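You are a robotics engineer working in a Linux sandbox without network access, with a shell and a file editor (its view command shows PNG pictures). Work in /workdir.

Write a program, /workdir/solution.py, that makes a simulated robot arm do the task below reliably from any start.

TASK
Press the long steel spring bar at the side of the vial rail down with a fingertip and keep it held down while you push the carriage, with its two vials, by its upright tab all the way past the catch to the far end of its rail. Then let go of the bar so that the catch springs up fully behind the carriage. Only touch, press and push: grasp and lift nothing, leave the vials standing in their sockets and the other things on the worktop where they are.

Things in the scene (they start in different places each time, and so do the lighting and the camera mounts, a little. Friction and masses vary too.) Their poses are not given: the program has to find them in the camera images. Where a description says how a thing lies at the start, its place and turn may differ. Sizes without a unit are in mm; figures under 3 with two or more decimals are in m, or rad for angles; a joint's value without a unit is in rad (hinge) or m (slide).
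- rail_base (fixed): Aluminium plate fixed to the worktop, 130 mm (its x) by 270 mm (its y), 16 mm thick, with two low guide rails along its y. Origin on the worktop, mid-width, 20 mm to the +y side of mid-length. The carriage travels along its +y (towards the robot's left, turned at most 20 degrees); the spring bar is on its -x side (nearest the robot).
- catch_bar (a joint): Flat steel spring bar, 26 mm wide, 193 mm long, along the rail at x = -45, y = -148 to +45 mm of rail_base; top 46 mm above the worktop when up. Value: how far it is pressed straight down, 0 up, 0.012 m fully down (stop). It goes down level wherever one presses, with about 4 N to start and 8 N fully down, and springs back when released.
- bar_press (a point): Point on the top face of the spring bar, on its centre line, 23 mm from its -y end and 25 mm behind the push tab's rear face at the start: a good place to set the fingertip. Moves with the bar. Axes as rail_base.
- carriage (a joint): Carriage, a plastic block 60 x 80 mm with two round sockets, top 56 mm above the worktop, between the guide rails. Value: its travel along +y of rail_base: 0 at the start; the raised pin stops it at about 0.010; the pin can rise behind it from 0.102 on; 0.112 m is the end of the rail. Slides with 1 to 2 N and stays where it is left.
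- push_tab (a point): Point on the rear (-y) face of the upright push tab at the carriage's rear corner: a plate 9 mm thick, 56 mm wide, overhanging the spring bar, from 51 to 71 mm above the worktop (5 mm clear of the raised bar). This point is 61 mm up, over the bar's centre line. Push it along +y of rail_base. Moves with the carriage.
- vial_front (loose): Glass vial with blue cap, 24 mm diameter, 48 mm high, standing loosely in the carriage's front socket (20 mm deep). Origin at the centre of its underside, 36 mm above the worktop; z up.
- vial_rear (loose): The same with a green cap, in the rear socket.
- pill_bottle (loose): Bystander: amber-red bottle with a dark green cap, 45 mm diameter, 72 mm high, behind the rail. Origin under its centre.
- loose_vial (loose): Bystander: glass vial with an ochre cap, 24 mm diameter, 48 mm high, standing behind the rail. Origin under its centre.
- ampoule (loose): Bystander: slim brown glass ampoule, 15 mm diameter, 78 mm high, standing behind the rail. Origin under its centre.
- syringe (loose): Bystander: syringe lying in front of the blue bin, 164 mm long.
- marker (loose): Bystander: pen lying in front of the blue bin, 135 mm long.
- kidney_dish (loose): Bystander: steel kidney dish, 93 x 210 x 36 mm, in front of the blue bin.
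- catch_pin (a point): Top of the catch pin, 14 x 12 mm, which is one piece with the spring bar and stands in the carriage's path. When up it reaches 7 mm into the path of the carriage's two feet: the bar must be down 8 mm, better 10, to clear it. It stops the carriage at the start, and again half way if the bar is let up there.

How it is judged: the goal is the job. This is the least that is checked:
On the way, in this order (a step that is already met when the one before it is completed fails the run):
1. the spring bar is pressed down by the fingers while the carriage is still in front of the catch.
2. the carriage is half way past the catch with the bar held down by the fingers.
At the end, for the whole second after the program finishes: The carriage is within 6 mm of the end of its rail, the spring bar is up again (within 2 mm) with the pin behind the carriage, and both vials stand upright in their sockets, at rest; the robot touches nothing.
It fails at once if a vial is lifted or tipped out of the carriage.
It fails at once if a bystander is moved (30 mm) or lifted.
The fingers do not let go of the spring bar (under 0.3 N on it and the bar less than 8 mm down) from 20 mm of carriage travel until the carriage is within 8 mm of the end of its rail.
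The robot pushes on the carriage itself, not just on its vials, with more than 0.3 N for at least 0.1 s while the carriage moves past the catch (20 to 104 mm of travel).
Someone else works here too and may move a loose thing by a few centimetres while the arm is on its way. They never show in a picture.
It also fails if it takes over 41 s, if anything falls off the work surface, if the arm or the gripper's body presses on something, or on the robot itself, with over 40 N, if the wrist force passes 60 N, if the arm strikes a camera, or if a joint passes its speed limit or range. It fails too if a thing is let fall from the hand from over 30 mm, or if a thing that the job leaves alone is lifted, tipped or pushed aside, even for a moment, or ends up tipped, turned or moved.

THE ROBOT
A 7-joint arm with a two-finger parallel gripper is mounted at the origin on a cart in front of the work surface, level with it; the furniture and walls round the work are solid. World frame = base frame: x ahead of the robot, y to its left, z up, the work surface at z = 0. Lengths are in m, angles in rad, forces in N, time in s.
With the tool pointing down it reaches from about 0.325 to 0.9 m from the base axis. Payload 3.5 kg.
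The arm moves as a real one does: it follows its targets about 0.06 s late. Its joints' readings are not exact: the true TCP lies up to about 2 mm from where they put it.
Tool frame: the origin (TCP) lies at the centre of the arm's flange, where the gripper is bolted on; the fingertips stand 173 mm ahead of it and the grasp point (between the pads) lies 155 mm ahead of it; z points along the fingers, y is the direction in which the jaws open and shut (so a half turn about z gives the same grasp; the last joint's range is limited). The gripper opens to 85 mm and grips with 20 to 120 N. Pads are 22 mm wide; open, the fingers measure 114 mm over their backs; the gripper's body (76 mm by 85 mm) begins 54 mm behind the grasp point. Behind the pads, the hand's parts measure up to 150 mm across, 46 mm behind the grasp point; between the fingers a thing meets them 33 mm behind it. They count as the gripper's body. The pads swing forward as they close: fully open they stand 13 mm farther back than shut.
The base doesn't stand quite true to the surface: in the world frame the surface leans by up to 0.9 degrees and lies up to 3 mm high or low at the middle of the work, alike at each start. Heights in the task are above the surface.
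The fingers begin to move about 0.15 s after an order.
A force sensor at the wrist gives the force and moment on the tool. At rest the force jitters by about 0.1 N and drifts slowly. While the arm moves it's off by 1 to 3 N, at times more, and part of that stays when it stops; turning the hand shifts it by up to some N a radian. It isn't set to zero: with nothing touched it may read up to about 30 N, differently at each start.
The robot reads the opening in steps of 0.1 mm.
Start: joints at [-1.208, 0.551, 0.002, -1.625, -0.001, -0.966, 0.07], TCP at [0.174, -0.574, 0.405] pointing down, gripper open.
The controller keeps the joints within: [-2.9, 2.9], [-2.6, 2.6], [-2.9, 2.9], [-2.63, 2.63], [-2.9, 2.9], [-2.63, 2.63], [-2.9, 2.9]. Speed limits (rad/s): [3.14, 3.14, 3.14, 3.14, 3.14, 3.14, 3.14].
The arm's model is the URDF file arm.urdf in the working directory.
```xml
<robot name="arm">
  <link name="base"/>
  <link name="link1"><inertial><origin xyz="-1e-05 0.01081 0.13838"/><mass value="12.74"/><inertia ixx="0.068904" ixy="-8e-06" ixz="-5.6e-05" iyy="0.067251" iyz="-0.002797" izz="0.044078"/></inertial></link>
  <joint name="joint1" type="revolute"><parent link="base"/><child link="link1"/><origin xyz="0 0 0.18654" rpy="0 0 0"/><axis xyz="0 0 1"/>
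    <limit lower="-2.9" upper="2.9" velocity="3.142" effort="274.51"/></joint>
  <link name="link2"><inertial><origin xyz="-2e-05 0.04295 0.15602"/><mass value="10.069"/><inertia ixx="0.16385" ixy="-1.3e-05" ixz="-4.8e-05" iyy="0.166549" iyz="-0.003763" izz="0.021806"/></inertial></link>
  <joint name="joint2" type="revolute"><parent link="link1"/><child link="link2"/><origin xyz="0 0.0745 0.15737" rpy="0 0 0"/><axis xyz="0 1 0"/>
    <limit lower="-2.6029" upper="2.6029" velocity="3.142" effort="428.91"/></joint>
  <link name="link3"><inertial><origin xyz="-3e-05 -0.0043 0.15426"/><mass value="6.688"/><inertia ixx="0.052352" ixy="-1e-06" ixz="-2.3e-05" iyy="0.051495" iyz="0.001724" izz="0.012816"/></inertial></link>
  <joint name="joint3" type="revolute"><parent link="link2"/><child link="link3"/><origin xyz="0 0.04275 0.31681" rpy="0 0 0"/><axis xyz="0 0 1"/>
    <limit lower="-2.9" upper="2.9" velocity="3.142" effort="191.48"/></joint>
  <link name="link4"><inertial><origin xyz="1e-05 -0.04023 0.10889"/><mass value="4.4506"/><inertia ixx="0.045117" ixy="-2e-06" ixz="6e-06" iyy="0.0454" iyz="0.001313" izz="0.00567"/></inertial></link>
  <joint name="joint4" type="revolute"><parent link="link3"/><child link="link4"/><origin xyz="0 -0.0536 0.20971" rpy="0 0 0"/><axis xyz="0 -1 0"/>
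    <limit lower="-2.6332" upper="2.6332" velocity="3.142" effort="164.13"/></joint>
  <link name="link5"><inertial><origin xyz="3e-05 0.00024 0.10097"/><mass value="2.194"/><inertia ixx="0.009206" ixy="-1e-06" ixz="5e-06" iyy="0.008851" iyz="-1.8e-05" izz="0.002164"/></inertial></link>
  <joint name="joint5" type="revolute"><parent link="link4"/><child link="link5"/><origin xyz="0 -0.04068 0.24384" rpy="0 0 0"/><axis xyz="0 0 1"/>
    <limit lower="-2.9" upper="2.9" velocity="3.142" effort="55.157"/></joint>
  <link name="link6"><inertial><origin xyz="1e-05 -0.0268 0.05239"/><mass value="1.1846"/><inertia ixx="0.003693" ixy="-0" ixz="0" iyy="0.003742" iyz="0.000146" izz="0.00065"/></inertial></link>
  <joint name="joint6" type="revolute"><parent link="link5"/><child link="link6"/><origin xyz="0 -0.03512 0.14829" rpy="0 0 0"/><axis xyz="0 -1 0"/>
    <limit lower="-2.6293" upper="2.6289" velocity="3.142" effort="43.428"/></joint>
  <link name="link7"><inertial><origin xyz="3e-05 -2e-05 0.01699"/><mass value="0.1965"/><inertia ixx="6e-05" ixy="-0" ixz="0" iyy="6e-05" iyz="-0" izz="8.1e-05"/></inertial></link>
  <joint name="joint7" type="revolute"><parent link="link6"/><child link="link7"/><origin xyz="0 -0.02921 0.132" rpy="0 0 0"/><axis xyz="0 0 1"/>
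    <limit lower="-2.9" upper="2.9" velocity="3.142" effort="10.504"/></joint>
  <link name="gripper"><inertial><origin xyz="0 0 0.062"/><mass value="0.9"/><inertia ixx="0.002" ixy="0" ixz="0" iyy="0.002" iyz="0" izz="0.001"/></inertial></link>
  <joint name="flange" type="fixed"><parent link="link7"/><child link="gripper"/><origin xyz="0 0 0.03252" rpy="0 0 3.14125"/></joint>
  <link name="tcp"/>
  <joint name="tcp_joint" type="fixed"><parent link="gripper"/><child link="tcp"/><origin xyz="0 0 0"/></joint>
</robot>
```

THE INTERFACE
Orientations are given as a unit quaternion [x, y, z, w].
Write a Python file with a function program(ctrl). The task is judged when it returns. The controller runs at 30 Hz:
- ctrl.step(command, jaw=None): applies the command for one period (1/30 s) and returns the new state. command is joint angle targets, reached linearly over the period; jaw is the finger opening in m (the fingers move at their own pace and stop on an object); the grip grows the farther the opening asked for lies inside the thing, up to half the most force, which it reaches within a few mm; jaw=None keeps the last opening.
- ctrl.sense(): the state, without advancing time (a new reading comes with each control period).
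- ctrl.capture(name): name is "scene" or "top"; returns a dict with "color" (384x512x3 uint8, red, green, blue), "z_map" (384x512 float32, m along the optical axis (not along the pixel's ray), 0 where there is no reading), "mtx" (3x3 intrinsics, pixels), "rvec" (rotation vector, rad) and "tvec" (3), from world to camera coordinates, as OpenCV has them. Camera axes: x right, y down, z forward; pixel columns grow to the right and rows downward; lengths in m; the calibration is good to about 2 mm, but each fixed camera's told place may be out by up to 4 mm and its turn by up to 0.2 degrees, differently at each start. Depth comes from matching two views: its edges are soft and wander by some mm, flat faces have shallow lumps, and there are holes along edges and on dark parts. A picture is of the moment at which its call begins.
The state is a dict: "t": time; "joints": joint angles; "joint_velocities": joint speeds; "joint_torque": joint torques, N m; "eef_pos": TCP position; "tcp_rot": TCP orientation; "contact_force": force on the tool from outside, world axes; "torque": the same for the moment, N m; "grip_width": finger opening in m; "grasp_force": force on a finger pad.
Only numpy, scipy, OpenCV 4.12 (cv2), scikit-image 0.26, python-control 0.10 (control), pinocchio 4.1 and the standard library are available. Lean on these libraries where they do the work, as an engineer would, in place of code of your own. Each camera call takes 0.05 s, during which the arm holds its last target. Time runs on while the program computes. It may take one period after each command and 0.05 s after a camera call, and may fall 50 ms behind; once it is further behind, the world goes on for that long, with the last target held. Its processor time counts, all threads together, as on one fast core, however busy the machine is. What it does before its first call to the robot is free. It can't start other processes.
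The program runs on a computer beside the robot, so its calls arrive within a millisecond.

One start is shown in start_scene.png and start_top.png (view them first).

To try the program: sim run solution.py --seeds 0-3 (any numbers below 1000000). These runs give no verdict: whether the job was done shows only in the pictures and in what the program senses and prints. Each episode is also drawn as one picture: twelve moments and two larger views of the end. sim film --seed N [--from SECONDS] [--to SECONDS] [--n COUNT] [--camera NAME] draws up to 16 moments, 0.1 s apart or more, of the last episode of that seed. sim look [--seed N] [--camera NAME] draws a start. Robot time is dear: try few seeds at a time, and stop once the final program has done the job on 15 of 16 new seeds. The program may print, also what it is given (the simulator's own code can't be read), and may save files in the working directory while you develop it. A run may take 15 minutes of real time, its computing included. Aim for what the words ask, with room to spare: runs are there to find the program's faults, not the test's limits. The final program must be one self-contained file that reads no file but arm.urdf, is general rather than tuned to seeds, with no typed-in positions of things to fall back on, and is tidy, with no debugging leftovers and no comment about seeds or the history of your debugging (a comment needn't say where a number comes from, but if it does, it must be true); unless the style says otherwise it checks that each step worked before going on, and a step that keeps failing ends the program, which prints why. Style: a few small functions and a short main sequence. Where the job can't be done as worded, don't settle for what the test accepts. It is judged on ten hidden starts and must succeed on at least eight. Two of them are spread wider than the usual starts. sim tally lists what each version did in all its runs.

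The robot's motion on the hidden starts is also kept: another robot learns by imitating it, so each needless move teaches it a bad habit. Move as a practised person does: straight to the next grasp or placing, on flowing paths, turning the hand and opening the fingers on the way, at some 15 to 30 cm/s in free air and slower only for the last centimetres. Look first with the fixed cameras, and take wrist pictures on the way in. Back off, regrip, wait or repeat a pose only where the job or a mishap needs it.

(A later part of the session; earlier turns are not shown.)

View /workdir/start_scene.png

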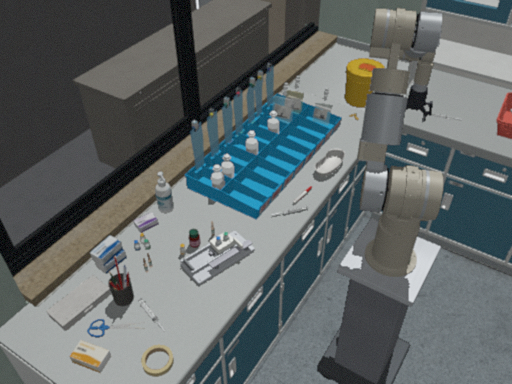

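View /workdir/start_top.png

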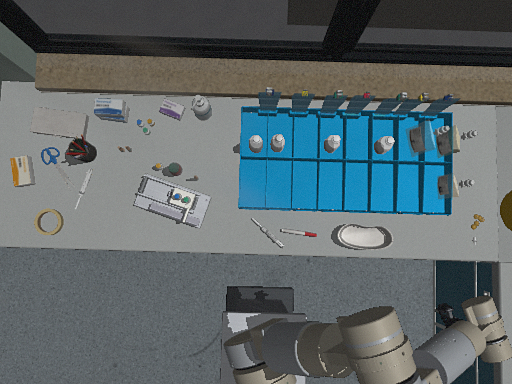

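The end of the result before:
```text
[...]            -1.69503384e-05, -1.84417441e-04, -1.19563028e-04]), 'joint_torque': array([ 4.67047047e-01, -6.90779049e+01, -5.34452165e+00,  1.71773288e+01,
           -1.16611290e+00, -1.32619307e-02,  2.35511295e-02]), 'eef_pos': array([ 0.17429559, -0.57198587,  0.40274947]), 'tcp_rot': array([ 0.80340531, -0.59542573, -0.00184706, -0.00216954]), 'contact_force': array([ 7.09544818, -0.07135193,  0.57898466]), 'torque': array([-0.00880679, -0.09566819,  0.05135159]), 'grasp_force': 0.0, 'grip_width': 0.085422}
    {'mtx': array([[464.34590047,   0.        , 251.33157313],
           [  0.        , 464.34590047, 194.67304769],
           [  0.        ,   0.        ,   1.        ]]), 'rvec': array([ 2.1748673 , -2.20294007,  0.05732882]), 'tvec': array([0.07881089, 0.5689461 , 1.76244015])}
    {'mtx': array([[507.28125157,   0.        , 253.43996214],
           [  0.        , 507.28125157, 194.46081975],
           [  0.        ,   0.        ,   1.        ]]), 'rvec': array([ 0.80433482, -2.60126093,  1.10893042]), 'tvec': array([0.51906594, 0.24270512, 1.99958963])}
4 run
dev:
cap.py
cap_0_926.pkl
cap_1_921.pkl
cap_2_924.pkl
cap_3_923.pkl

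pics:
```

```bash
cd /workdir; cat > dev/view.py <<'E'
import numpy as np,pickle,glob,cv2
def cloud(c):
    K=c['mtx'];R=cv2.Rodrigues(c['rvec'])[0];z=c['z_map']
    v,u=np.mgrid[:384,:512]
    P=np.stack([(u-K[0,2])/K[0,0]*z,(v-K[1,2])/K[1,1]*z,z],-1)
    return (P-c['tvec'])@R
rows=[]
for f in sorted(glob.glob('dev/cap_*.pkl')):
    d=pickle.load(open(f,'rb'));row=[]
    for n in ['top','scene']:
        c=d[n][0];P=cloud(c)
        print(n,-cv2.Rodrigues(c['rvec'])[0].T@c['tvec'], np.abs(d[n][0]['z_map']-d[n][1]['z_map']).mean(), np.abs(d[n][0]['color'].astype(float)-d[n][1]['color']).mean())
        u,v=cv2.projectPoints(np.array([[.55,.3,0.]]),c['rvec'],c['tvec'],c['mtx'],None)[0].ravel().astype(int)
        sl=np.s_[v-50:v+50,u-70:u+70]
        row.append(cv2.resize(c['color'][sl][...,::-1],None,fx=3.5,fy=3.5,interpolation=cv2.INTER_CUBIC))
        h=cv2.applyColorMap(np.clip((P[sl][...,2]+.01)/.1*255,0,255).astype(np.uint8),cv2.COLORMAP_TURBO);h[c['z_map'][sl]==0]=0
        row.append(cv2.resize(h,None,fx=3.5,fy=3.5,interpolation=cv2.INTER_NEAREST))
    rows.append(np.hstack(row))
cv2.imwrite('dev/v.png',np.vstack(rows))
E
python3 dev/view.py; sim look --seed 0; ls pics
```

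View /workdir/dev/v.png

```text
top [0.46616912 0.06161611 1.79304097] 0.108650506 2.885248819986979
scene [-0.23327286  1.36119573  1.55544973] 0.15051186 2.4134623209635415
top [0.46363258 0.08024397 1.77406142] 0.10706964 2.8686370849609375
scene [-0.23837084  1.35193172  1.54079911] 0.12829782 2.1638624403211804
top [0.45075767 0.06215078 1.7979354 ] 0.1140244 2.867426554361979
scene [-0.24223607  1.34998488  1.55142687] 0.14487039 2.3598446316189237
top [0.46583844 0.0688082  1.77109407] 0.11311692 2.898710462782118
scene [-0.22299755  1.36971734  1.54521329] 0.14715998 2.2742987738715277
picture: /workdir/pics/look_1.png
look_1.png
```

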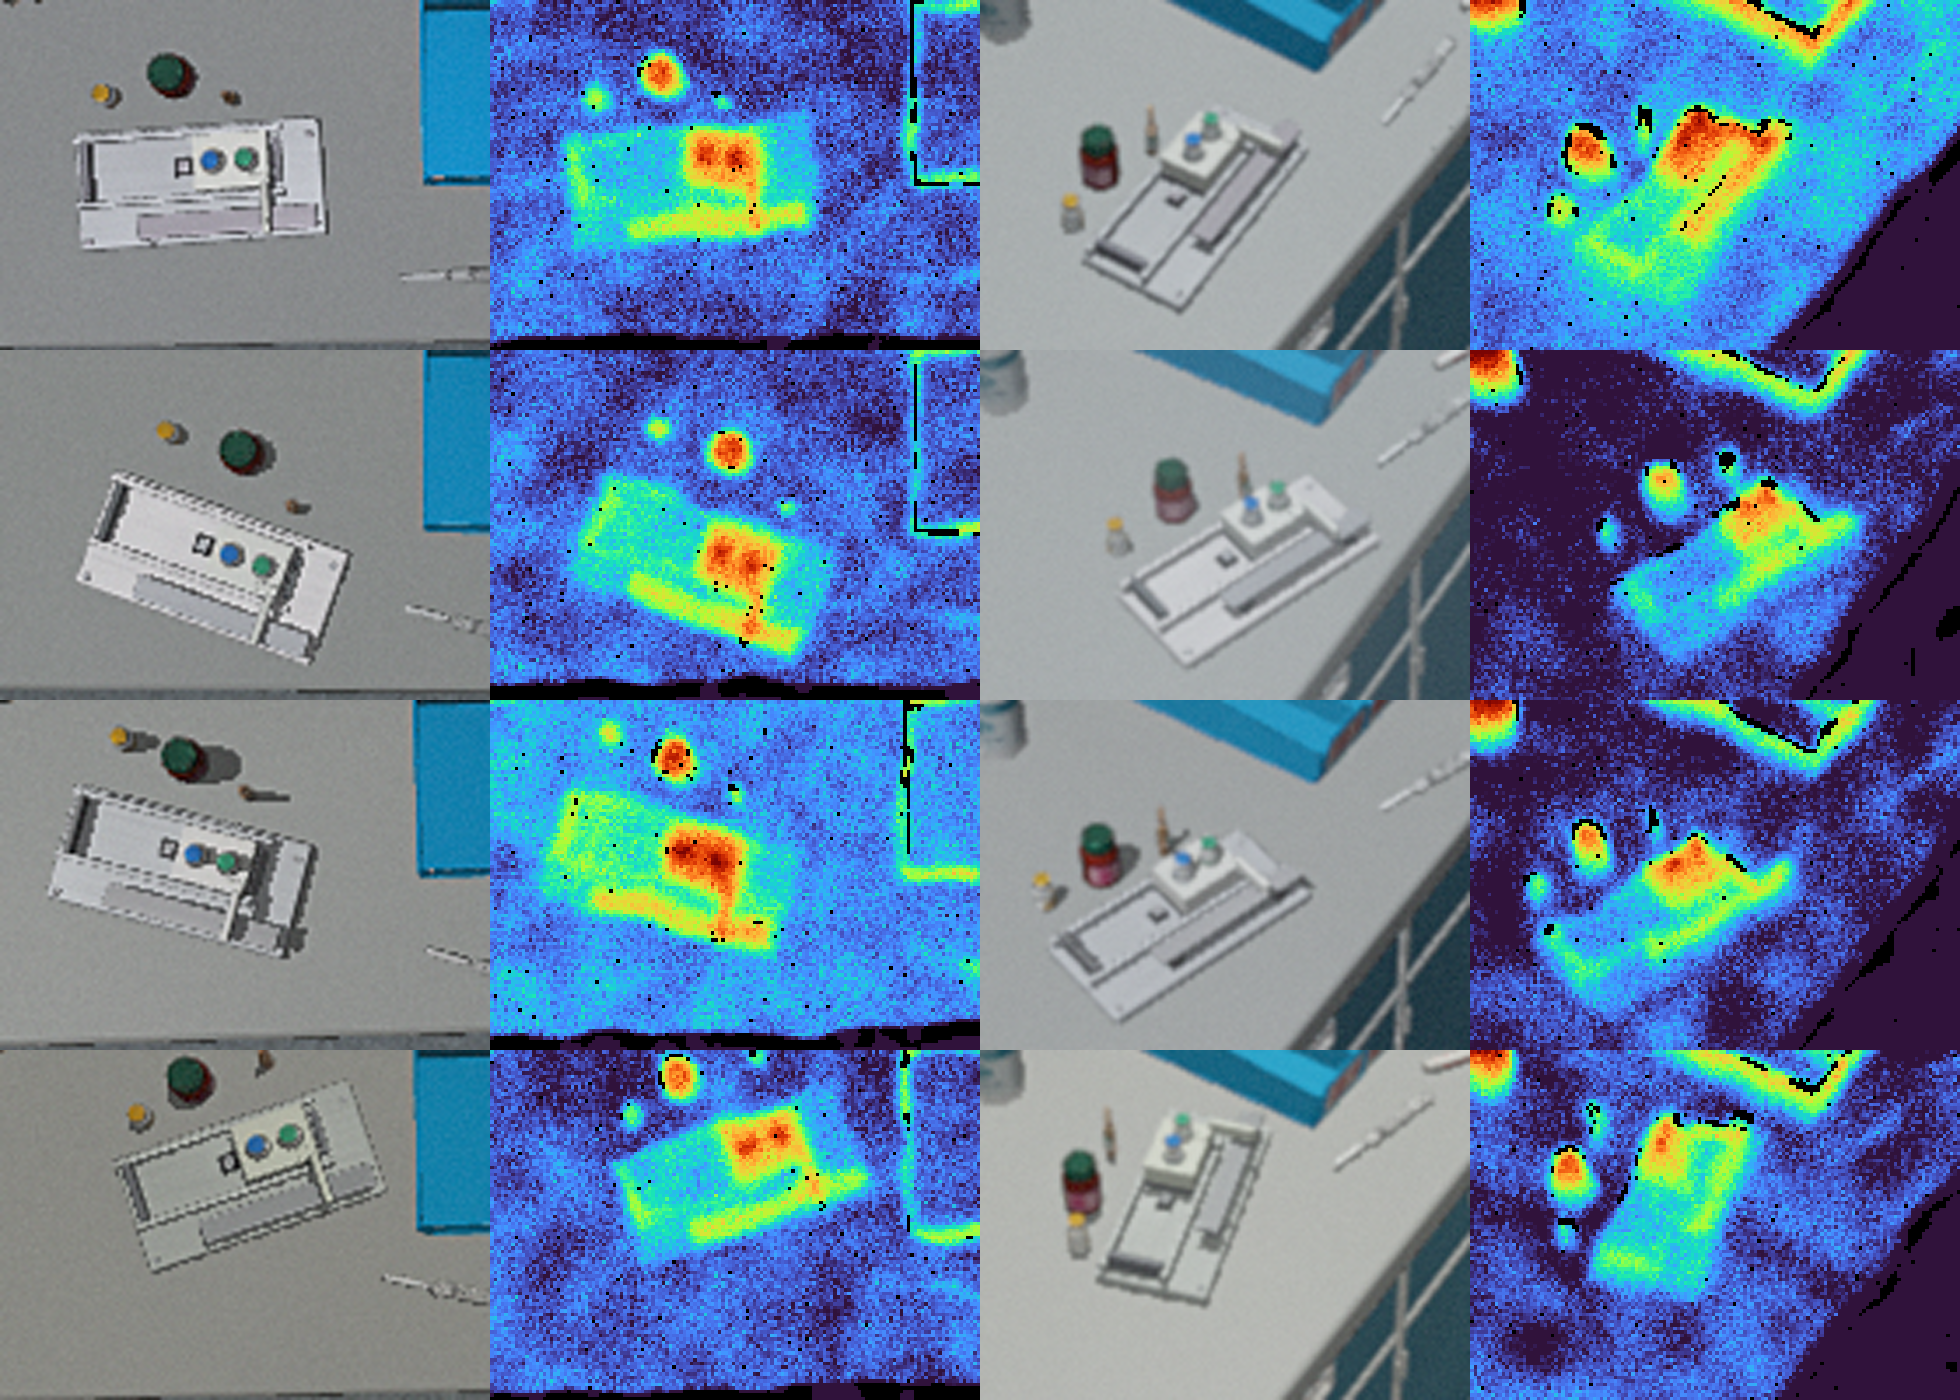

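```bash
cd /workdir; cat > dev/fit.py <<'E'
import numpy as np,pickle,glob,cv2
from scipy.optimize import least_squares
from scipy import ndimage as ni
def cloud(c,z=None):
    K=c['mtx'];R=cv2.Rodrigues(c['rvec'])[0];z=c['z_map'] if z is None else z
    v,u=np.mgrid[:384,:512]
    P=np.stack([(u-K[0,2])/K[0,0]*z,(v-K[1,2])/K[1,1]*z,z],-1)
    return (P-c['tvec'])@R
B=[(-65,65,-155,115,16),(-58,-32,-148,45,46),(-10,50,-100,-20,56),(-62,-6,-100,-91,71)]
g=np.arange(-200,201.);X,Y=np.meshgrid(g,g,indexing='ij');M=np.zeros_like(X)
for a,b,c,d,h in B: M=np.maximum(M,h*((X>=a)&(X<b)&(Y>=c)&(Y<d)))
M=ni.gaussian_filter(M,4)
acc=[];cols=[]
for f in sorted(glob.glob('dev/cap_*.pkl')):
    d=pickle.load(open(f,'rb'));caps={}
    for n in ['top','scene']:
        c=d[n][0];P=cloud(c)
        m=(c['z_map']>0)&(P[...,0]>.38)&(P[...,0]<.8)&(abs(P[...,1]-.15)<.6)&(abs(P[...,2])<.025)
        p=P[m];A=np.c_[p[:,:2]-[.5,.3],np.ones(len(p))]
        pl=least_squares(lambda w:A@w-p[:,2],np.zeros(3),loss='cauchy',f_scale=.003).x
        H=P[...,2]-(P[...,:2]-[.5,.3])@pl[:2]-pl[2]
        hsv=cv2.cvtColor(c['color'],cv2.COLOR_RGB2HSV)
        print(f,n,'plane',np.degrees(pl[:2]).round(2),(pl[2]*1e3).round(1),'sd',np.std(np.clip(H[m],-.01,.01)).round(4))
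        R=cv2.Rodrigues(c['rvec'])[0];o=-R.T@c['tvec']
        for nm,(h0,h1) in dict(b=(102,120),g=(62,90)).items():
            k=(hsv[...,0]>=h0)&(hsv[...,0]<=h1)&(hsv[...,1]>90)&(hsv[...,2]>95)&(H>.05)&(H<.11)&(abs(P[...,0]-.53)<.1)&(abs(P[...,1]-.3)<.15)
            L,N=ni.label(k);i=np.argmax(np.bincount(L[k]));v,u=ni.center_of_mass(L==i)
            r=R.T@np.linalg.solve(c['mtx'],[u,v,1]);w=o+r*(.082+pl[2]-o[2])/r[2];caps[n,nm]=w
            print('   ',nm,(L==i).sum(),np.median(hsv[L==i],0),(w*1e3).round(1))
        if n=='top':
            b,gc=caps[n,'b'],caps[n,'g'];yaw=np.arctan2(*(b-gc)[[1,0]])-np.pi/2
            def rot(a):return np.array([[np.cos(a),-np.sin(a)],[np.sin(a),np.cos(a)]])
            x0=(b+gc)[:2]/2-rot(yaw)@[.02,-.06]
            q=(P[...,:2]-x0)@rot(yaw);k=(c['z_map']>0)&(abs(q[...,0])<.08)&(abs(q[...,1]+.02)<.155)
            def res(w):
                q=(P[k][:,:2]-w[:2])@rot(w[2])*1e3
                return ni.map_coordinates(M,(q+200).T,order=1)-H[k]*1e3
            w=least_squares(res,[*x0,yaw],loss='soft_l1',f_scale=4,diff_step=None).x
            print('    pose',w[:2],np.degrees([w[2],yaw]),'caps',((b[:2]-w[:2])@rot(w[2])*1e3).round(1),((gc[:2]-w[:2])@rot(w[2])*1e3).round(1))
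            from scipy.interpolate import griddata
            q=(P[...,:2]-w[:2])@rot(w[2])*1e3;k=(c['z_map']>0)&(abs(q).max(-1)<210)
            acc.append(griddata(q[k],H[k]*1e3,(X,Y)))
            W=np.stack([X,Y],-1)/1e3@rot(w[2]).T+w[:2]
            W=np.dstack([W,np.full(X.shape,.05+pl[2])])
            uv=cv2.projectPoints(W.reshape(-1,3),c['rvec'],c['tvec'],c['mtx'],None)[0].reshape(401,401,2).astype('f4')
            cols.append(cv2.remap(c['color'],uv[...,0],uv[...,1],cv2.INTER_CUBIC))
a=np.nanmean(acc,0)
np.set_printoptions(linewidth=250)
print('     ',g[110:291:6].astype(int))
for j in range(36,330,6): print('%5d'%g[j],np.array2string(a[110:291:6,j].astype(int),formatter={'int':lambda v:'%3d'%v}))
im=np.vstack([cv2.applyColorMap(np.clip(a*2.8,0,255).astype('u1'),cv2.COLORMAP_TURBO)[110:290],np.mean(cols,0).astype('u1')[110:290,:,::-1]])
im=cv2.resize(im,None,fx=3,fy=3)
cv2.imwrite('dev/v.png',im)
E
python3 dev/fit.py
```

View /workdir/dev/v.png

```text
dev/cap_0_926.pkl top plane [-0.55 -0.11] 2.0 sd 0.0061
    b 18 [106. 192. 173.] [567.3 328.8  84. ]
    g 16 [ 80.  153.  137.5] [569.5 293.7  84. ]
    pose [0.54674509 0.37215363] [3.5431489  3.60839236] caps [ 17.8 -44.5] [ 17.9 -79.7]
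dev/cap_0_926.pkl scene plane [-0.47 -0.19] 10.6 sd 0.0058
    b 11 [106. 146. 194.] [566.7 338.3  92.6]
    g 5 [ 80. 135. 159.] [569.2 305.4  92.6]
dev/cap_1_921.pkl top plane [-0.5   0.02] 2.9 sd 0.006
    b 21 [106. 190. 169.] [517.1 310.4  84.9]
    g 18 [ 79.  152.  129.5] [506.1 276.7  84.9]
    pose [0.5158492  0.35877409] [-19.5359103  -18.03684527] caps [ 17.3 -45.2] [ 18.3 -80.6]
dev/cap_1_921.pkl scene plane [-1.05  0.17] -5.4 sd 0.0062
    b 6 [105.  136.  187.5] [505.9 310.   76.6]
    g 3 [ 80. 117. 162.] [493.1 277.9  76.6]
dev/cap_2_924.pkl top plane [-0.06  0.09] 9.6 sd 0.0058
    b 18 [105.5 192.5 166.5] [573.8 346.5  91.6]
    g 19 [ 78. 148. 134.] [564.3 312.6  91.6]
    pose [0.56846926 0.39407036] [-16.43264989 -15.61641553] caps [ 18.5 -44.2] [ 19.  -79.3]
dev/cap_2_924.pkl scene plane [-0.37  0.19] -3.3 sd 0.0066
    b 10 [105. 143. 190.] [567.6 355.6  78.7]
    g 5 [ 80. 127. 153.] [558.3 322.7  78.7]
dev/cap_3_923.pkl top plane [-0.39  0.15] 1.3 sd 0.006
    b 4 [105.  192.  157.5] [626.9 282.   83.3]
Traceback (most recent call last):
  File "/workdir/dev/fit.py", line 27, in <module>
    L,N=ni.label(k);i=np.argmax(np.bincount(L[k]));v,u=ni.center_of_mass(L==i)
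                      ~~~~~~~~~^^^^^^^^^^^^^^^^^^^
ValueError: attempt to get argmax of an empty sequence
```

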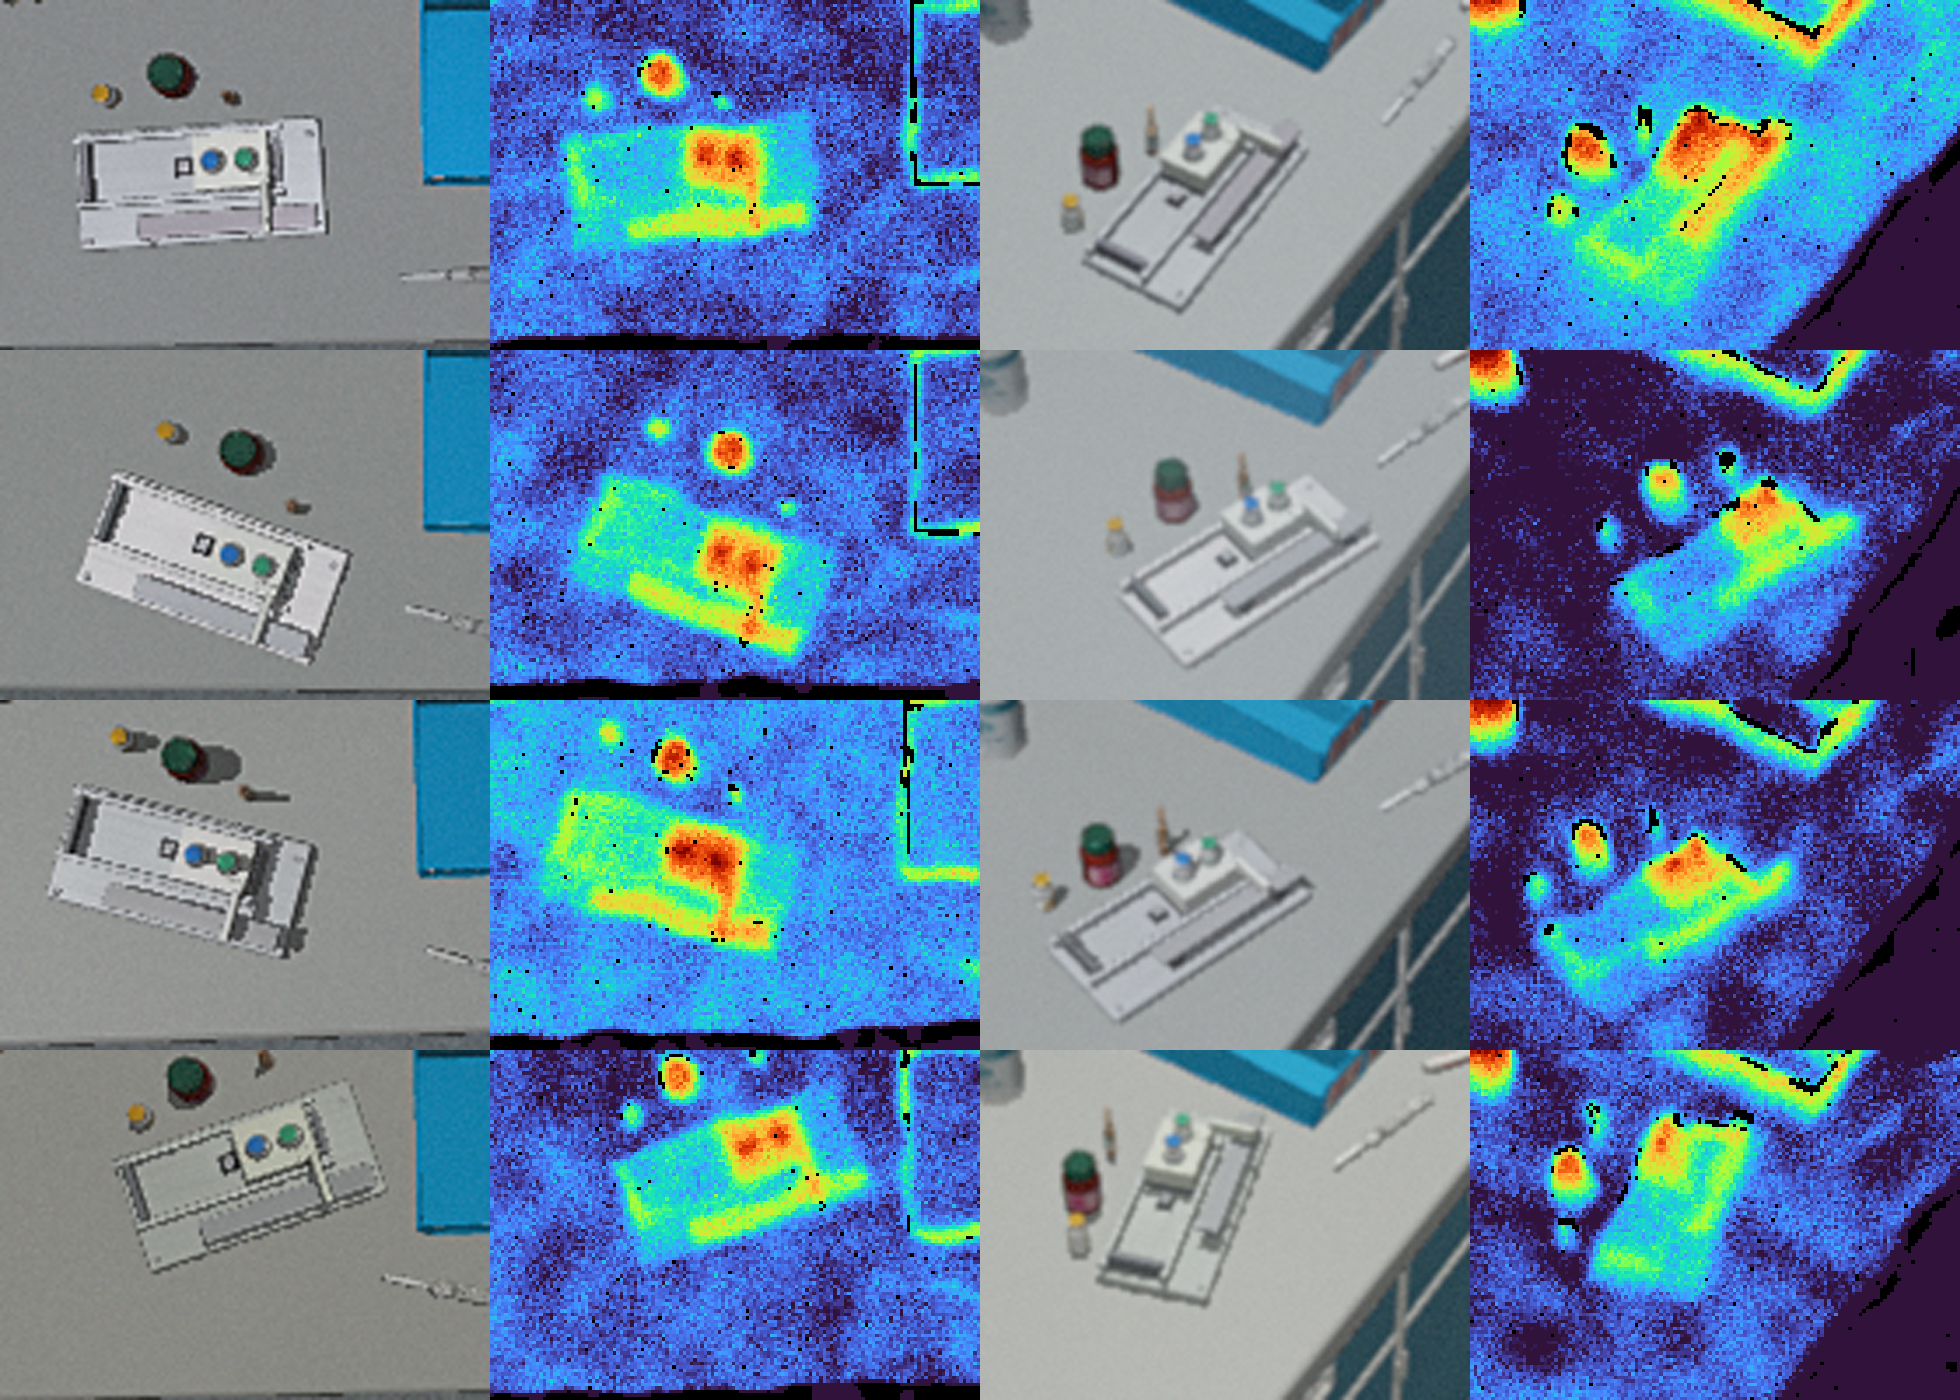

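```bash
cd /workdir; sed -i 's/-.53)<.1)/-.55)<.13)/; s/(.082+pl\[2\]-o\[2\])/(.082-o[2])/' dev/fit.py; python3 dev/fit.py
```

View /workdir/dev/v.png

```text
dev/cap_0_926.pkl top plane [-0.55 -0.11] 2.0 sd 0.0061
    b 18 [106. 192. 173.] [567.4 329.1  82. ]
    g 16 [ 80.  153.  137.5] [569.6 294.   82. ]
    pose [0.54674509 0.37215362] [3.54310379 3.60839236] caps [ 18.  -44.2] [ 18.  -79.4]
dev/cap_0_926.pkl scene plane [-0.47 -0.19] 10.6 sd 0.0058
    b 11 [106. 146. 194.] [572.5 330.9  82. ]
    g 5 [ 80. 135. 159.] [575.  297.7  82. ]
dev/cap_1_921.pkl top plane [-0.5   0.02] 2.9 sd 0.006
    b 21 [106. 190. 169.] [517.2 310.8  82. ]
    g 18 [ 79.  152.  129.5] [506.2 277.1  82. ]
    pose [0.51584786 0.35877143] [-19.53533336 -18.03684527] caps [ 17.3 -44.7] [ 18.2 -80.2]
dev/cap_1_921.pkl scene plane [-1.05  0.17] -5.4 sd 0.0062
    b 6 [105.  136.  187.5] [503.2 313.9  82. ]
    g 3 [ 80. 117. 162.] [490.5 281.8  82. ]
dev/cap_2_924.pkl top plane [-0.06  0.09] 9.6 sd 0.0058
    b 18 [105.5 192.5 166.5] [574.4 348.   82. ]
    g 19 [ 78. 148. 134.] [564.9 314.   82. ]
    pose [0.56846946 0.39407113] [-16.4323671  -15.61641553] caps [ 18.8 -42.5] [ 19.3 -77.8]
dev/cap_2_924.pkl scene plane [-0.37  0.19] -3.3 sd 0.0066
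    b 10 [105. 143. 190.] [565.8 357.9  82. ]
    g 5 [ 81. 136.  97.] [661. 394.  82.]
dev/cap_3_923.pkl top plane [-0.39  0.15] 1.3 sd 0.006
    b 16 [105.  189.5 155.5] [632.5 282.1  82. ]
    g 15 [ 77. 153. 130.] [642.9 247.   82. ]
    pose [0.59979528 0.31827468] [18.34908736 16.59028227] caps [ 19.7 -44.6] [ 18.5 -81.2]
dev/cap_3_923.pkl scene plane [-0.11  0.19] 0.0 sd 0.0065
    b 10 [104.5 147.5 188.5] [634.8 284.4  82. ]
    g 2 [ 77.   91.5 172.5] [649.4 254.6  82. ]
      [-90 -84 -78 -72 -66 -60 -54 -48 -42 -36 -30 -24 -18 -12  -6   0   6  12  18  24  30  36  42  48  54  60  66  72  78  84  90]
 -164 [-12  -2   0  -3   1  -1  -1   0  -2   0  -1   0   4   0   0  -1   0   0   0  -1   0  -1  -4  -1   0   0  -1  -4  -1  -3  -1]
 -158 [ -7  -2  -4  -3   0   2   4   5   8   4   5   3   8   4   6   9   5   7   1   1   4   3   0   1   4   2   0   0  -2  -1   0]
 -152 [ -5   0  -1   0   5  10  16  20  17  19  17  14   9  13  10  10  11   9   9   7   4   5   8   7   7   5   4   0   0   1  -1]
 -146 [ -4   0   0   0  10  16  30  35  33  33  24  18  16  16  14  13  13  12  11  10   9  11  12  13  10   8   5   0   2   0   0]
 -140 [ -3  -3   1   0  11  20  36  43  42  39  27  20  16  19  15  13  12  11  13  11  12  13  12  13  10   7   3   0   0   1  -3]
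 -134 [ -3  -1   0   1   8  22  34  42  42  39  27  22  16  15  14  11  13  10  13  10  11  13  11  11  10   9   5   0  -1   1   0]
 -128 [ -1  -2   1   1   8  21  37  42  45  37  25  20  17  15  15  12  10  13  13  11  11  11  12  11  12   6   6   3   3   1  -1]
 -122 [  0   0   1   3   8  19  38  43  44  35  29  19  20  17  15  14  13   8  11  13   9  11  13  10  12   9   4   0  -1  -4  -1]
 -116 [  0  -1   0   2   8  24  35  45  42  37  23  20  18  19  19  14  16  14  15  13  14  16  15  16  15  10   3  -2  -2  -3  -3]
 -110 [  0   0   3   4   9  25  37  45  47  40  27  22  24  21  22  19  19  18  22  19  18  19  22  21  16  12   3   0  -3  -1  -1]
 -104 [ -1   0  -1   0  12  28  48  52  49  44  34  30  32  30  31  34  30  32  31  34  28  31  23  26  21  17   4   2   0  -1  -3]
  -98 [  0  -3   0   4  17  36  54  59  57  53  51  50  49  51  53  48  48  49  47  49  45  47  41  33  20   9   2   1   0  -1   2]
  -92 [  0  -2  -1   5  17  36  48  54  52  52  49  47  49  53  55  56  56  59  58  57  56  56  48  38  24  11   3  -1  -1   5   3]
  -86 [ -2  -1   0   3  14  30  41  48  45  44  36  36  39  46  53  57  62  69  72  69  61  59  51  40  26  12   1   1   0   5   5]
  -80 [ -1  -2   0   2  14  27  38  45  42  36  32  26  31  39  49  57  62  73  80  73  65  60  52  43  28  13   0   0  -2   2   3]
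  -74 [ -1  -1  -3  -1  11  26  40  44  41  35  26  24  29  41  51  56  61  68  73  71  66  56  52  42  26  13   3   0   0   1   7]
  -68 [  0  -1  -2   1  13  30  36  44  40  33  24  20  27  37  47  53  56  62  65  66  60  57  52  42  28  15   7   0   5   3   3]
  -62 [  0  -1  -3   3  13  29  40  42  37  33  24  22  28  40  50  58  56  58  60  60  60  57  53  45  29  15   4  -1   3   5   4]
  -56 [ -2  -1  -2   3  14  29  38  40  39  34  24  18  27  37  47  57  56  63  62  64  64  58  54  48  31  19   5   0  -1   2   4]
  -50 [  0   0   1   1  14  29  39  43  41  32  24  19  24  35  48  57  59  66  72  71  67  60  56  44  33  17   5   0   0  -1   0]
  -44 [  0   0   0   0  17  30  41  39  39  33  26  20  25  36  46  55  58  66  77  74  65  60  52  45  33  19   5   1  -1   0   0]
  -38 [ -2   0   0   4  14  27  36  41  40  30  24  23  25  35  46  53  57  66  71  69  63  58  53  45  35  16   9   0  -1   0   1]
  -32 [  2   0   0   4  13  29  38  41  40  32  24  22  25  33  44  52  54  58  62  63  59  54  51  44  34  19   8   2   0   1   2]
  -26 [  0   0   0   3  10  23  40  43  40  35  27  23  21  33  39  45  48  50  50  51  49  47  49  41  30  19   8   3   3   0   0]
  -20 [  0   1  -1   0   6  26  33  42  43  35  24  22  23  28  32  36  38  41  40  39  41  37  36  34  26  19   7   0   2  -1   2]
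  -14 [  1  -2  -1   1  10  25  35  41  39  34  27  24  18  26  25  26  27  29  30  29  30  27  28  25  23  16   6   0   0   0   5]
   -8 [ -3   0  -2   0  11  21  38  46  40  38  28  20  21  23  20  17  20  22  23  22  21  20  18  22  21  13   5   0   0  -1   5]
   -2 [  0  -1   0  -1   6  22  37  39  38  38  24  20  22  21  17  14  15  18  19  18  18  13  14  17  19  12   5  -2  -1  -1   5]
    4 [  0  -2  -1   0  10  25  37  42  39  37  28  20  21  22  18  13  14  17  19  19  15  13  13  16  17  13   5  -1  -5   0   4]
   10 [  0  -2   0   0  10  26  36  41  41  34  24  22  22  20  17  16  15  16  17  12  16  16  15  19  16  11   2  -1  -7  -3   2]
   16 [ -1   0   1   0   8  26  37  42  40  31  24  19  23  19  15  14  15  14  14  16  17  14  12  18  16  14   4   0  -2  -4   0]
   22 [ -1   0  -1  -1   8  25  36  39  39  31  20  14  21  21  16  16  14  15  14  16  15  14  14  14  18  15   8   0  -3  -3  -3]
   28 [  1   0   0   2   9  25  37  40  39  33  24  19  17  20  16  18  17  15  13  14  16  15  17  19  20  16   8   0  -1  -1  -2]
   34 [ -1   1   0   1  11  24  37  40  38  31  24  21  23  18  16  13  17  15  15  17  13  15  15  18  21  18   7   3   0   0  -2]
   40 [  3   1   0   1  11  22  33  37  33  33  24  20  19  19  20  16  16  17  17  16  18  16  18  22  24  19  11   3   1  -3   0]
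   46 [  2   0   0   2  11  17  25  28  27  23  19  21  25  21  16  15  16  16  19  15  21  19  20  22  23  17  10   4   1  -1   0]
   52 [  0   0   0   2   8  16  18  19  21  18  18  18  22  21  17  15  16  19  18  19  19  18  19  21  23  16   9   4   3   0   4]
   58 [  0  -1   0   3   6  13  14  13  14  18  19  19  22  23  20  20  16  19  20  16  19  19  17  22  22  17  12   4   0   1   6]
   64 [  2   1   1   3   7  11  14  13  13  16  20  21  27  25  22  19  21  19  20  18  18  21  17  19  24  18   7   5  -1   3  14]
   70 [ -4  -1  -1   1   6  12  13  12  16  18  18  19  24  26  19  18  21  19  19  17  16  19  20  23  21  17   7   1   0   9  13]
   76 [  0   0  -3   0   3  13  13  17  17  17  20  22  25  24  21  21  19  18  20  21  18  18  19  20  22  17   3   0   1   5  12]
   82 [ -1  -3   0   3   7  10  14  18  18  20  20  22  23  25  24  24  18  20  18  20  21  18  19  20  20  12   3   0   4   1   6]
   88 [ -4   0   0  -1   3  11  14  17  20  17  20  24  25  24  25  31  27  29  24  23  24  24  22  22  17  12   2   0   0   1   3]
   94 [ -4  -2   0   2   5  10  14  18  15  17  17  22  31  29  31  34  35  34  30  31  28  28  28  27  19  12   3   3   1   0   0]
  100 [ -3   0   1   0   6  14  16  15  17  18  19  21  25  29  28  28  28  27  28  29  25  27  27  25  22  13   3  -1   0   1  -1]
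  106 [  0   0   1   1   5   9  15  14  13  12  14  16  20  22  20  19  21  20  21  18  18  19  19  20  16  10   2  -1  -1   0   0]
  112 [  0  -1   0   0   2   6  10  10   9   9   9  10  14  16  14  13  10  11  14  10  11   9  11  12  10   6   2   0   0   0  -2]
  118 [  0   1   0  -4   0   1   2   3   6   5   5   4   6   7   8   8   4   5   6   5   3   5   6   4   4   0  -1   0  -1   0   1]
  124 [ -3  -1   0  -2  -1   3   1   2   3   3   3   6   4   3   2   2   4   4   2   2   1   1   1   1   0   0  -1  -1  -1  -3   0]
```

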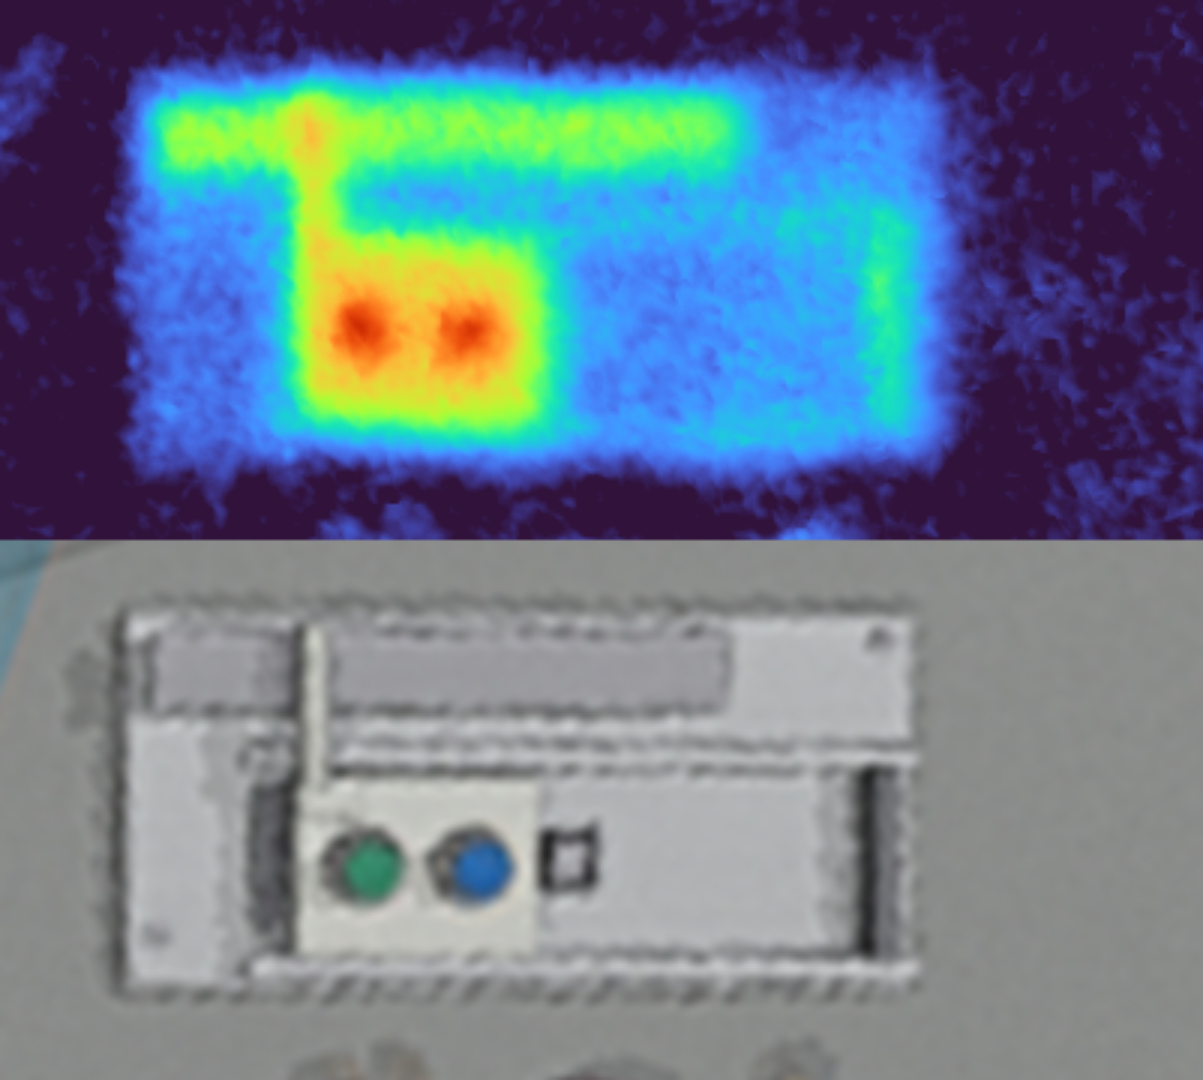

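```bash
cd /workdir; cat > dev/base.py <<'E'
"""Hold the spring bar down with the shut fingertips and slide them along it, so
that their side pushes the carriage's tab past the catch to the end of the rail."""
import cv2
import numpy as np
import pinocchio as pin
from scipy import ndimage
from scipy.interpolate import BPoly
from scipy.optimize import least_squares

DT = 1 / 30
UP = np.array([0.0, 0.0, 1.0])
FINGER_LENGTH = 0.173
FINGER_HALF_WIDTH = 0.011

# The rail in its own frame, carriage at the start. Boxes are (x0, x1, y0, y1, top).
BAR_X, BAR_TOP, TAB_Y, TRAVEL = -0.045, 0.046, -0.100, 0.112
CAP_HEIGHT = 0.082
CAPS = {"blue": (0.018, -0.044), "green": (0.018, -0.080)}
CAP_HUES = {"blue": 106, "green": 79}
RAIL_BOXES = [
    (-0.065, 0.065, -0.155, 0.115, 0.016),  # plate
    (-0.012, 0.048, 0.092, 0.102, 0.036),  # end stop
    (-0.058, -0.032, -0.148, 0.045, BAR_TOP),  # spring bar
    (-0.012, 0.048, TAB_Y, -0.020, 0.056),  # carriage
    (-0.061, -0.005, TAB_Y, -0.091, 0.071),  # push tab
] + [(x - 0.009, x + 0.009, y - 0.009, y + 0.009, 0.084) for x, y in CAPS.values()]
REACH = np.array([[0.25, -0.75], [0.95, 0.85]])  # corners of the area searched


class Failure(Exception):
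    """A step of the job did not work."""


# ---------------------------------------------------------------- seeing

def turn(yaw):
    return cv2.Rodrigues(yaw * UP)[0]


def pixel_rays(shot):
    """The camera's place and, per pixel, the world step for one metre of depth."""
    rot = cv2.Rodrigues(shot["rvec"])[0]
    v, u = np.indices(shot["z_map"].shape)
    pixels = np.dstack([u, v, np.ones_like(u)]).astype(float)
    return -rot.T @ shot["tvec"], pixels @ (np.linalg.inv(shot["mtx"]).T @ rot)


def worktop_points(shot):
    """Points within reach as (x, y, height above the worktop), and the worktop's plane."""
    eye, rays = pixel_rays(shot)
    points = (eye + rays * shot["z_map"][..., None])[shot["z_map"] > 0]
    points = points[((points[:, :2] > REACH[0]) & (points[:, :2] < REACH[1])).all(1)]
    rows = np.c_[points[:, :2], np.ones(len(points))]
    plane = np.zeros(3)
    for band in (0.025, 0.012, 0.008, 0.008):
        flat = abs(points[:, 2] - rows @ plane) < band
        plane = np.linalg.lstsq(rows[flat], points[flat, 2], rcond=None)[0]
    points[:, 2] -= rows @ plane
    return points[points[:, 2] > -0.02], plane


def rail_heights():
    """The rail's height as a function of (x, y), as soft as the depth camera sees it."""
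    x, y = np.mgrid[-0.2:0.2:401j, -0.2:0.2:401j]
    boxes = [top * ((x > x0) & (x < x1) & (y > y0) & (y < y1)) for x0, x1, y0, y1, top in RAIL_BOXES]
    heights = ndimage.gaussian_filter(np.max(boxes, axis=0), 5.5)
    return lambda xy: ndimage.map_coordinates(heights, np.moveaxis(xy + 0.2, -1, 0) * 1000, order=1)


def in_rail_frame(xy, pose):
    return (xy - pose[:2]) @ turn(pose[2])[:2, :2]


def near_rail(xy):
    return (abs(xy[..., 0]) < 0.078) & (abs(xy[..., 1] + 0.02) < 0.148)


def match_rail(points, model, cell=0.006, half=30):
    """Rough (x, y, yaw) of the rail: the best template match over all likely turns."""
    edges = [np.arange(low, high, cell) for low, high in REACH.T]
    count = np.histogram2d(*points[:, :2].T, edges)[0]
    total = np.histogram2d(*points[:, :2].T, edges, weights=np.minimum(points[:, 2], 0.1))[0]
    height_map = (total / np.maximum(count, 1)).astype(np.float32)
    grid = np.dstack(np.mgrid[-half:half + 1, -half:half + 1]) * cell
    matches = []
    for yaw in np.radians(np.arange(-36, 37, 6)):
        xy = in_rail_frame(grid, [0, 0, yaw])
        cost = cv2.matchTemplate(height_map, model(xy).astype(np.float32), cv2.TM_SQDIFF,
                                 mask=near_rail(xy).astype(np.float32))
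        best, _, (col, row), _ = cv2.minMaxLoc(cost)
        matches.append((best, *(REACH[0] + (np.array([row, col]) + half + 0.5) * cell), yaw))
    return np.array(min(matches)[1:])


def fit_rail(points, model):
    """The rail's (x, y, yaw) and the typical height error left by the fit."""
    pose = match_rail(points, model)
    points = points[near_rail(in_rail_frame(points[:, :2], pose))]
    fit = least_squares(lambda p: model(in_rail_frame(points[:, :2], p)) + p[3] - points[:, 2],
                        [*pose, 0], loss="soft_l1", f_scale=0.004, x_scale=[1, 1, 10, 1], ftol=1e-4)
    return fit.x[:3], np.mean(abs(fit.fun))


def find_cap(shot, name, guess):
    """Where a vial's cap shows near the guess, at the guess's height; None if unseen."""
    eye, rays = pixel_rays(shot)
    level = eye + rays * (guess[2] - eye[2]) / rays[..., 2:]
    near = np.linalg.norm(level - guess, axis=2) < 0.035
    hue, saturation, value = cv2.cvtColor(shot["color"], cv2.COLOR_RGB2HSV)[near].T.astype(float)
    weight = np.maximum(saturation * value / 255 - 25, 0) * (abs(hue - CAP_HUES[name]) < 9)
    height = eye[2] + rays[near, 2] * shot["z_map"][near]
    weight *= height > guess[2] - 0.04
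    if np.count_nonzero(weight) < 3:
        return None
    return np.average(level[near], axis=0, weights=weight)
E
cat > dev/t1.py <<'E'
import sys,glob,pickle,time;sys.path.insert(0,'dev')
from base import *
m=rail_heights()
for f in sorted(glob.glob('dev/cap_*.pkl')):
    d=pickle.load(open(f,'rb'))
    for i in range(3):
        t=time.process_time()
        p,pl=worktop_points(d['top'][i]);t1=time.process_time();pose,e=fit_rail(p,m);t2=time.process_time()
        out=[]
        for n,xy in CAPS.items():
            g=np.r_[pose[:2],0]+turn(pose[2])@[*xy,CAP_HEIGHT]
            for c in ['top','scene']: out.append(((find_cap(d[c][i],n,g)-g)@turn(pose[2]))[:2]*1e3)
        print((pose[:2]*1e3).round(1),np.degrees(pose[2]).round(2),(e*1e3).round(1),np.degrees(pl[:2]).round(2),np.round(out,1).tolist(),np.round([t1-t,t2-t1,time.process_time()-t2],3))
E
python3 dev/t1.py
```

```text
[546.9 370.9] 3.58 5.0 [-0.6 -0.1] [[-0.2, 1.5], [5.2, 3.4], [-0.4, 1.6], [5.4, 3.2]] [0.046 0.062 0.086]
[546.4 370.4] 3.89 5.0 [-0.56 -0.07] [[0.2, 1.8], [5.5, 3.8], [-0.3, 2.0], [5.6, 3.5]] [0.036 0.059 0.075]
[545.4 371.5] 3.35 5.0 [-0.51 -0.06] [[1.4, 0.8], [6.8, 2.9], [1.3, 1.0], [7.1, 2.6]] [0.035 0.06  0.08 ]
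[515.7 358.1] -19.54 4.6 [-0.5   0.06] [[-0.2, 0.5], [-13.0, -1.6], [-0.3, 0.4], [-13.5, -1.7]] [0.036 0.06  0.077]
[513.3 357.5] -19.6 5.1 [-0.52  0.02] [[1.8, 1.8], [-10.7, -0.3], [1.8, 1.7], [-11.4, -0.3]] [0.037 0.06  0.066]
[513.6 356.7] -19.57 5.4 [-0.46  0.06] [[1.3, 2.5], [-11.5, 0.4], [1.4, 2.4], [-12.0, 0.4]] [0.034 0.062 0.07 ]
[568.7 393.3] -16.36 5.1 [-0.35  0.19] [[0.0, 2.9], [-9.9, 9.6], [0.8, 2.8], [-9.1, 9.8]] [0.036 0.063 0.071]
[566.4 393.9] -16.88 5.2 [-0.42  0.14] [[2.7, 3.1], [-6.5, 10.0], [3.9, 3.1], [-5.7, 11.0]] [0.035 0.065 0.067]
[569.  393.5] -17.0 5.4 [-0.41  0.13] [[0.3, 2.8], [-9.0, 9.4], [1.4, 2.8], [-9.2, 12.6]] [0.035 0.06  0.07 ]
[600.3 317.2] 18.39 5.0 [-0.51  0.19] [[1.3, 0.2], [4.0, 1.4], [0.5, 1.0], [3.6, 2.7]] [0.037 0.061 0.084]
[603.5 317.9] 16.37 5.7 [-0.46  0.19] [[-0.5, 1.2], [2.2, 2.4], [-0.0, 2.0], [3.5, 2.6]] [0.039 0.061 0.082]
[602.1 318.6] 16.82 5.3 [-0.51  0.22] [[0.4, -0.0], [3.0, 1.3], [0.5, 0.8], [3.5, 2.1]] [0.037 0.061 0.084]
```

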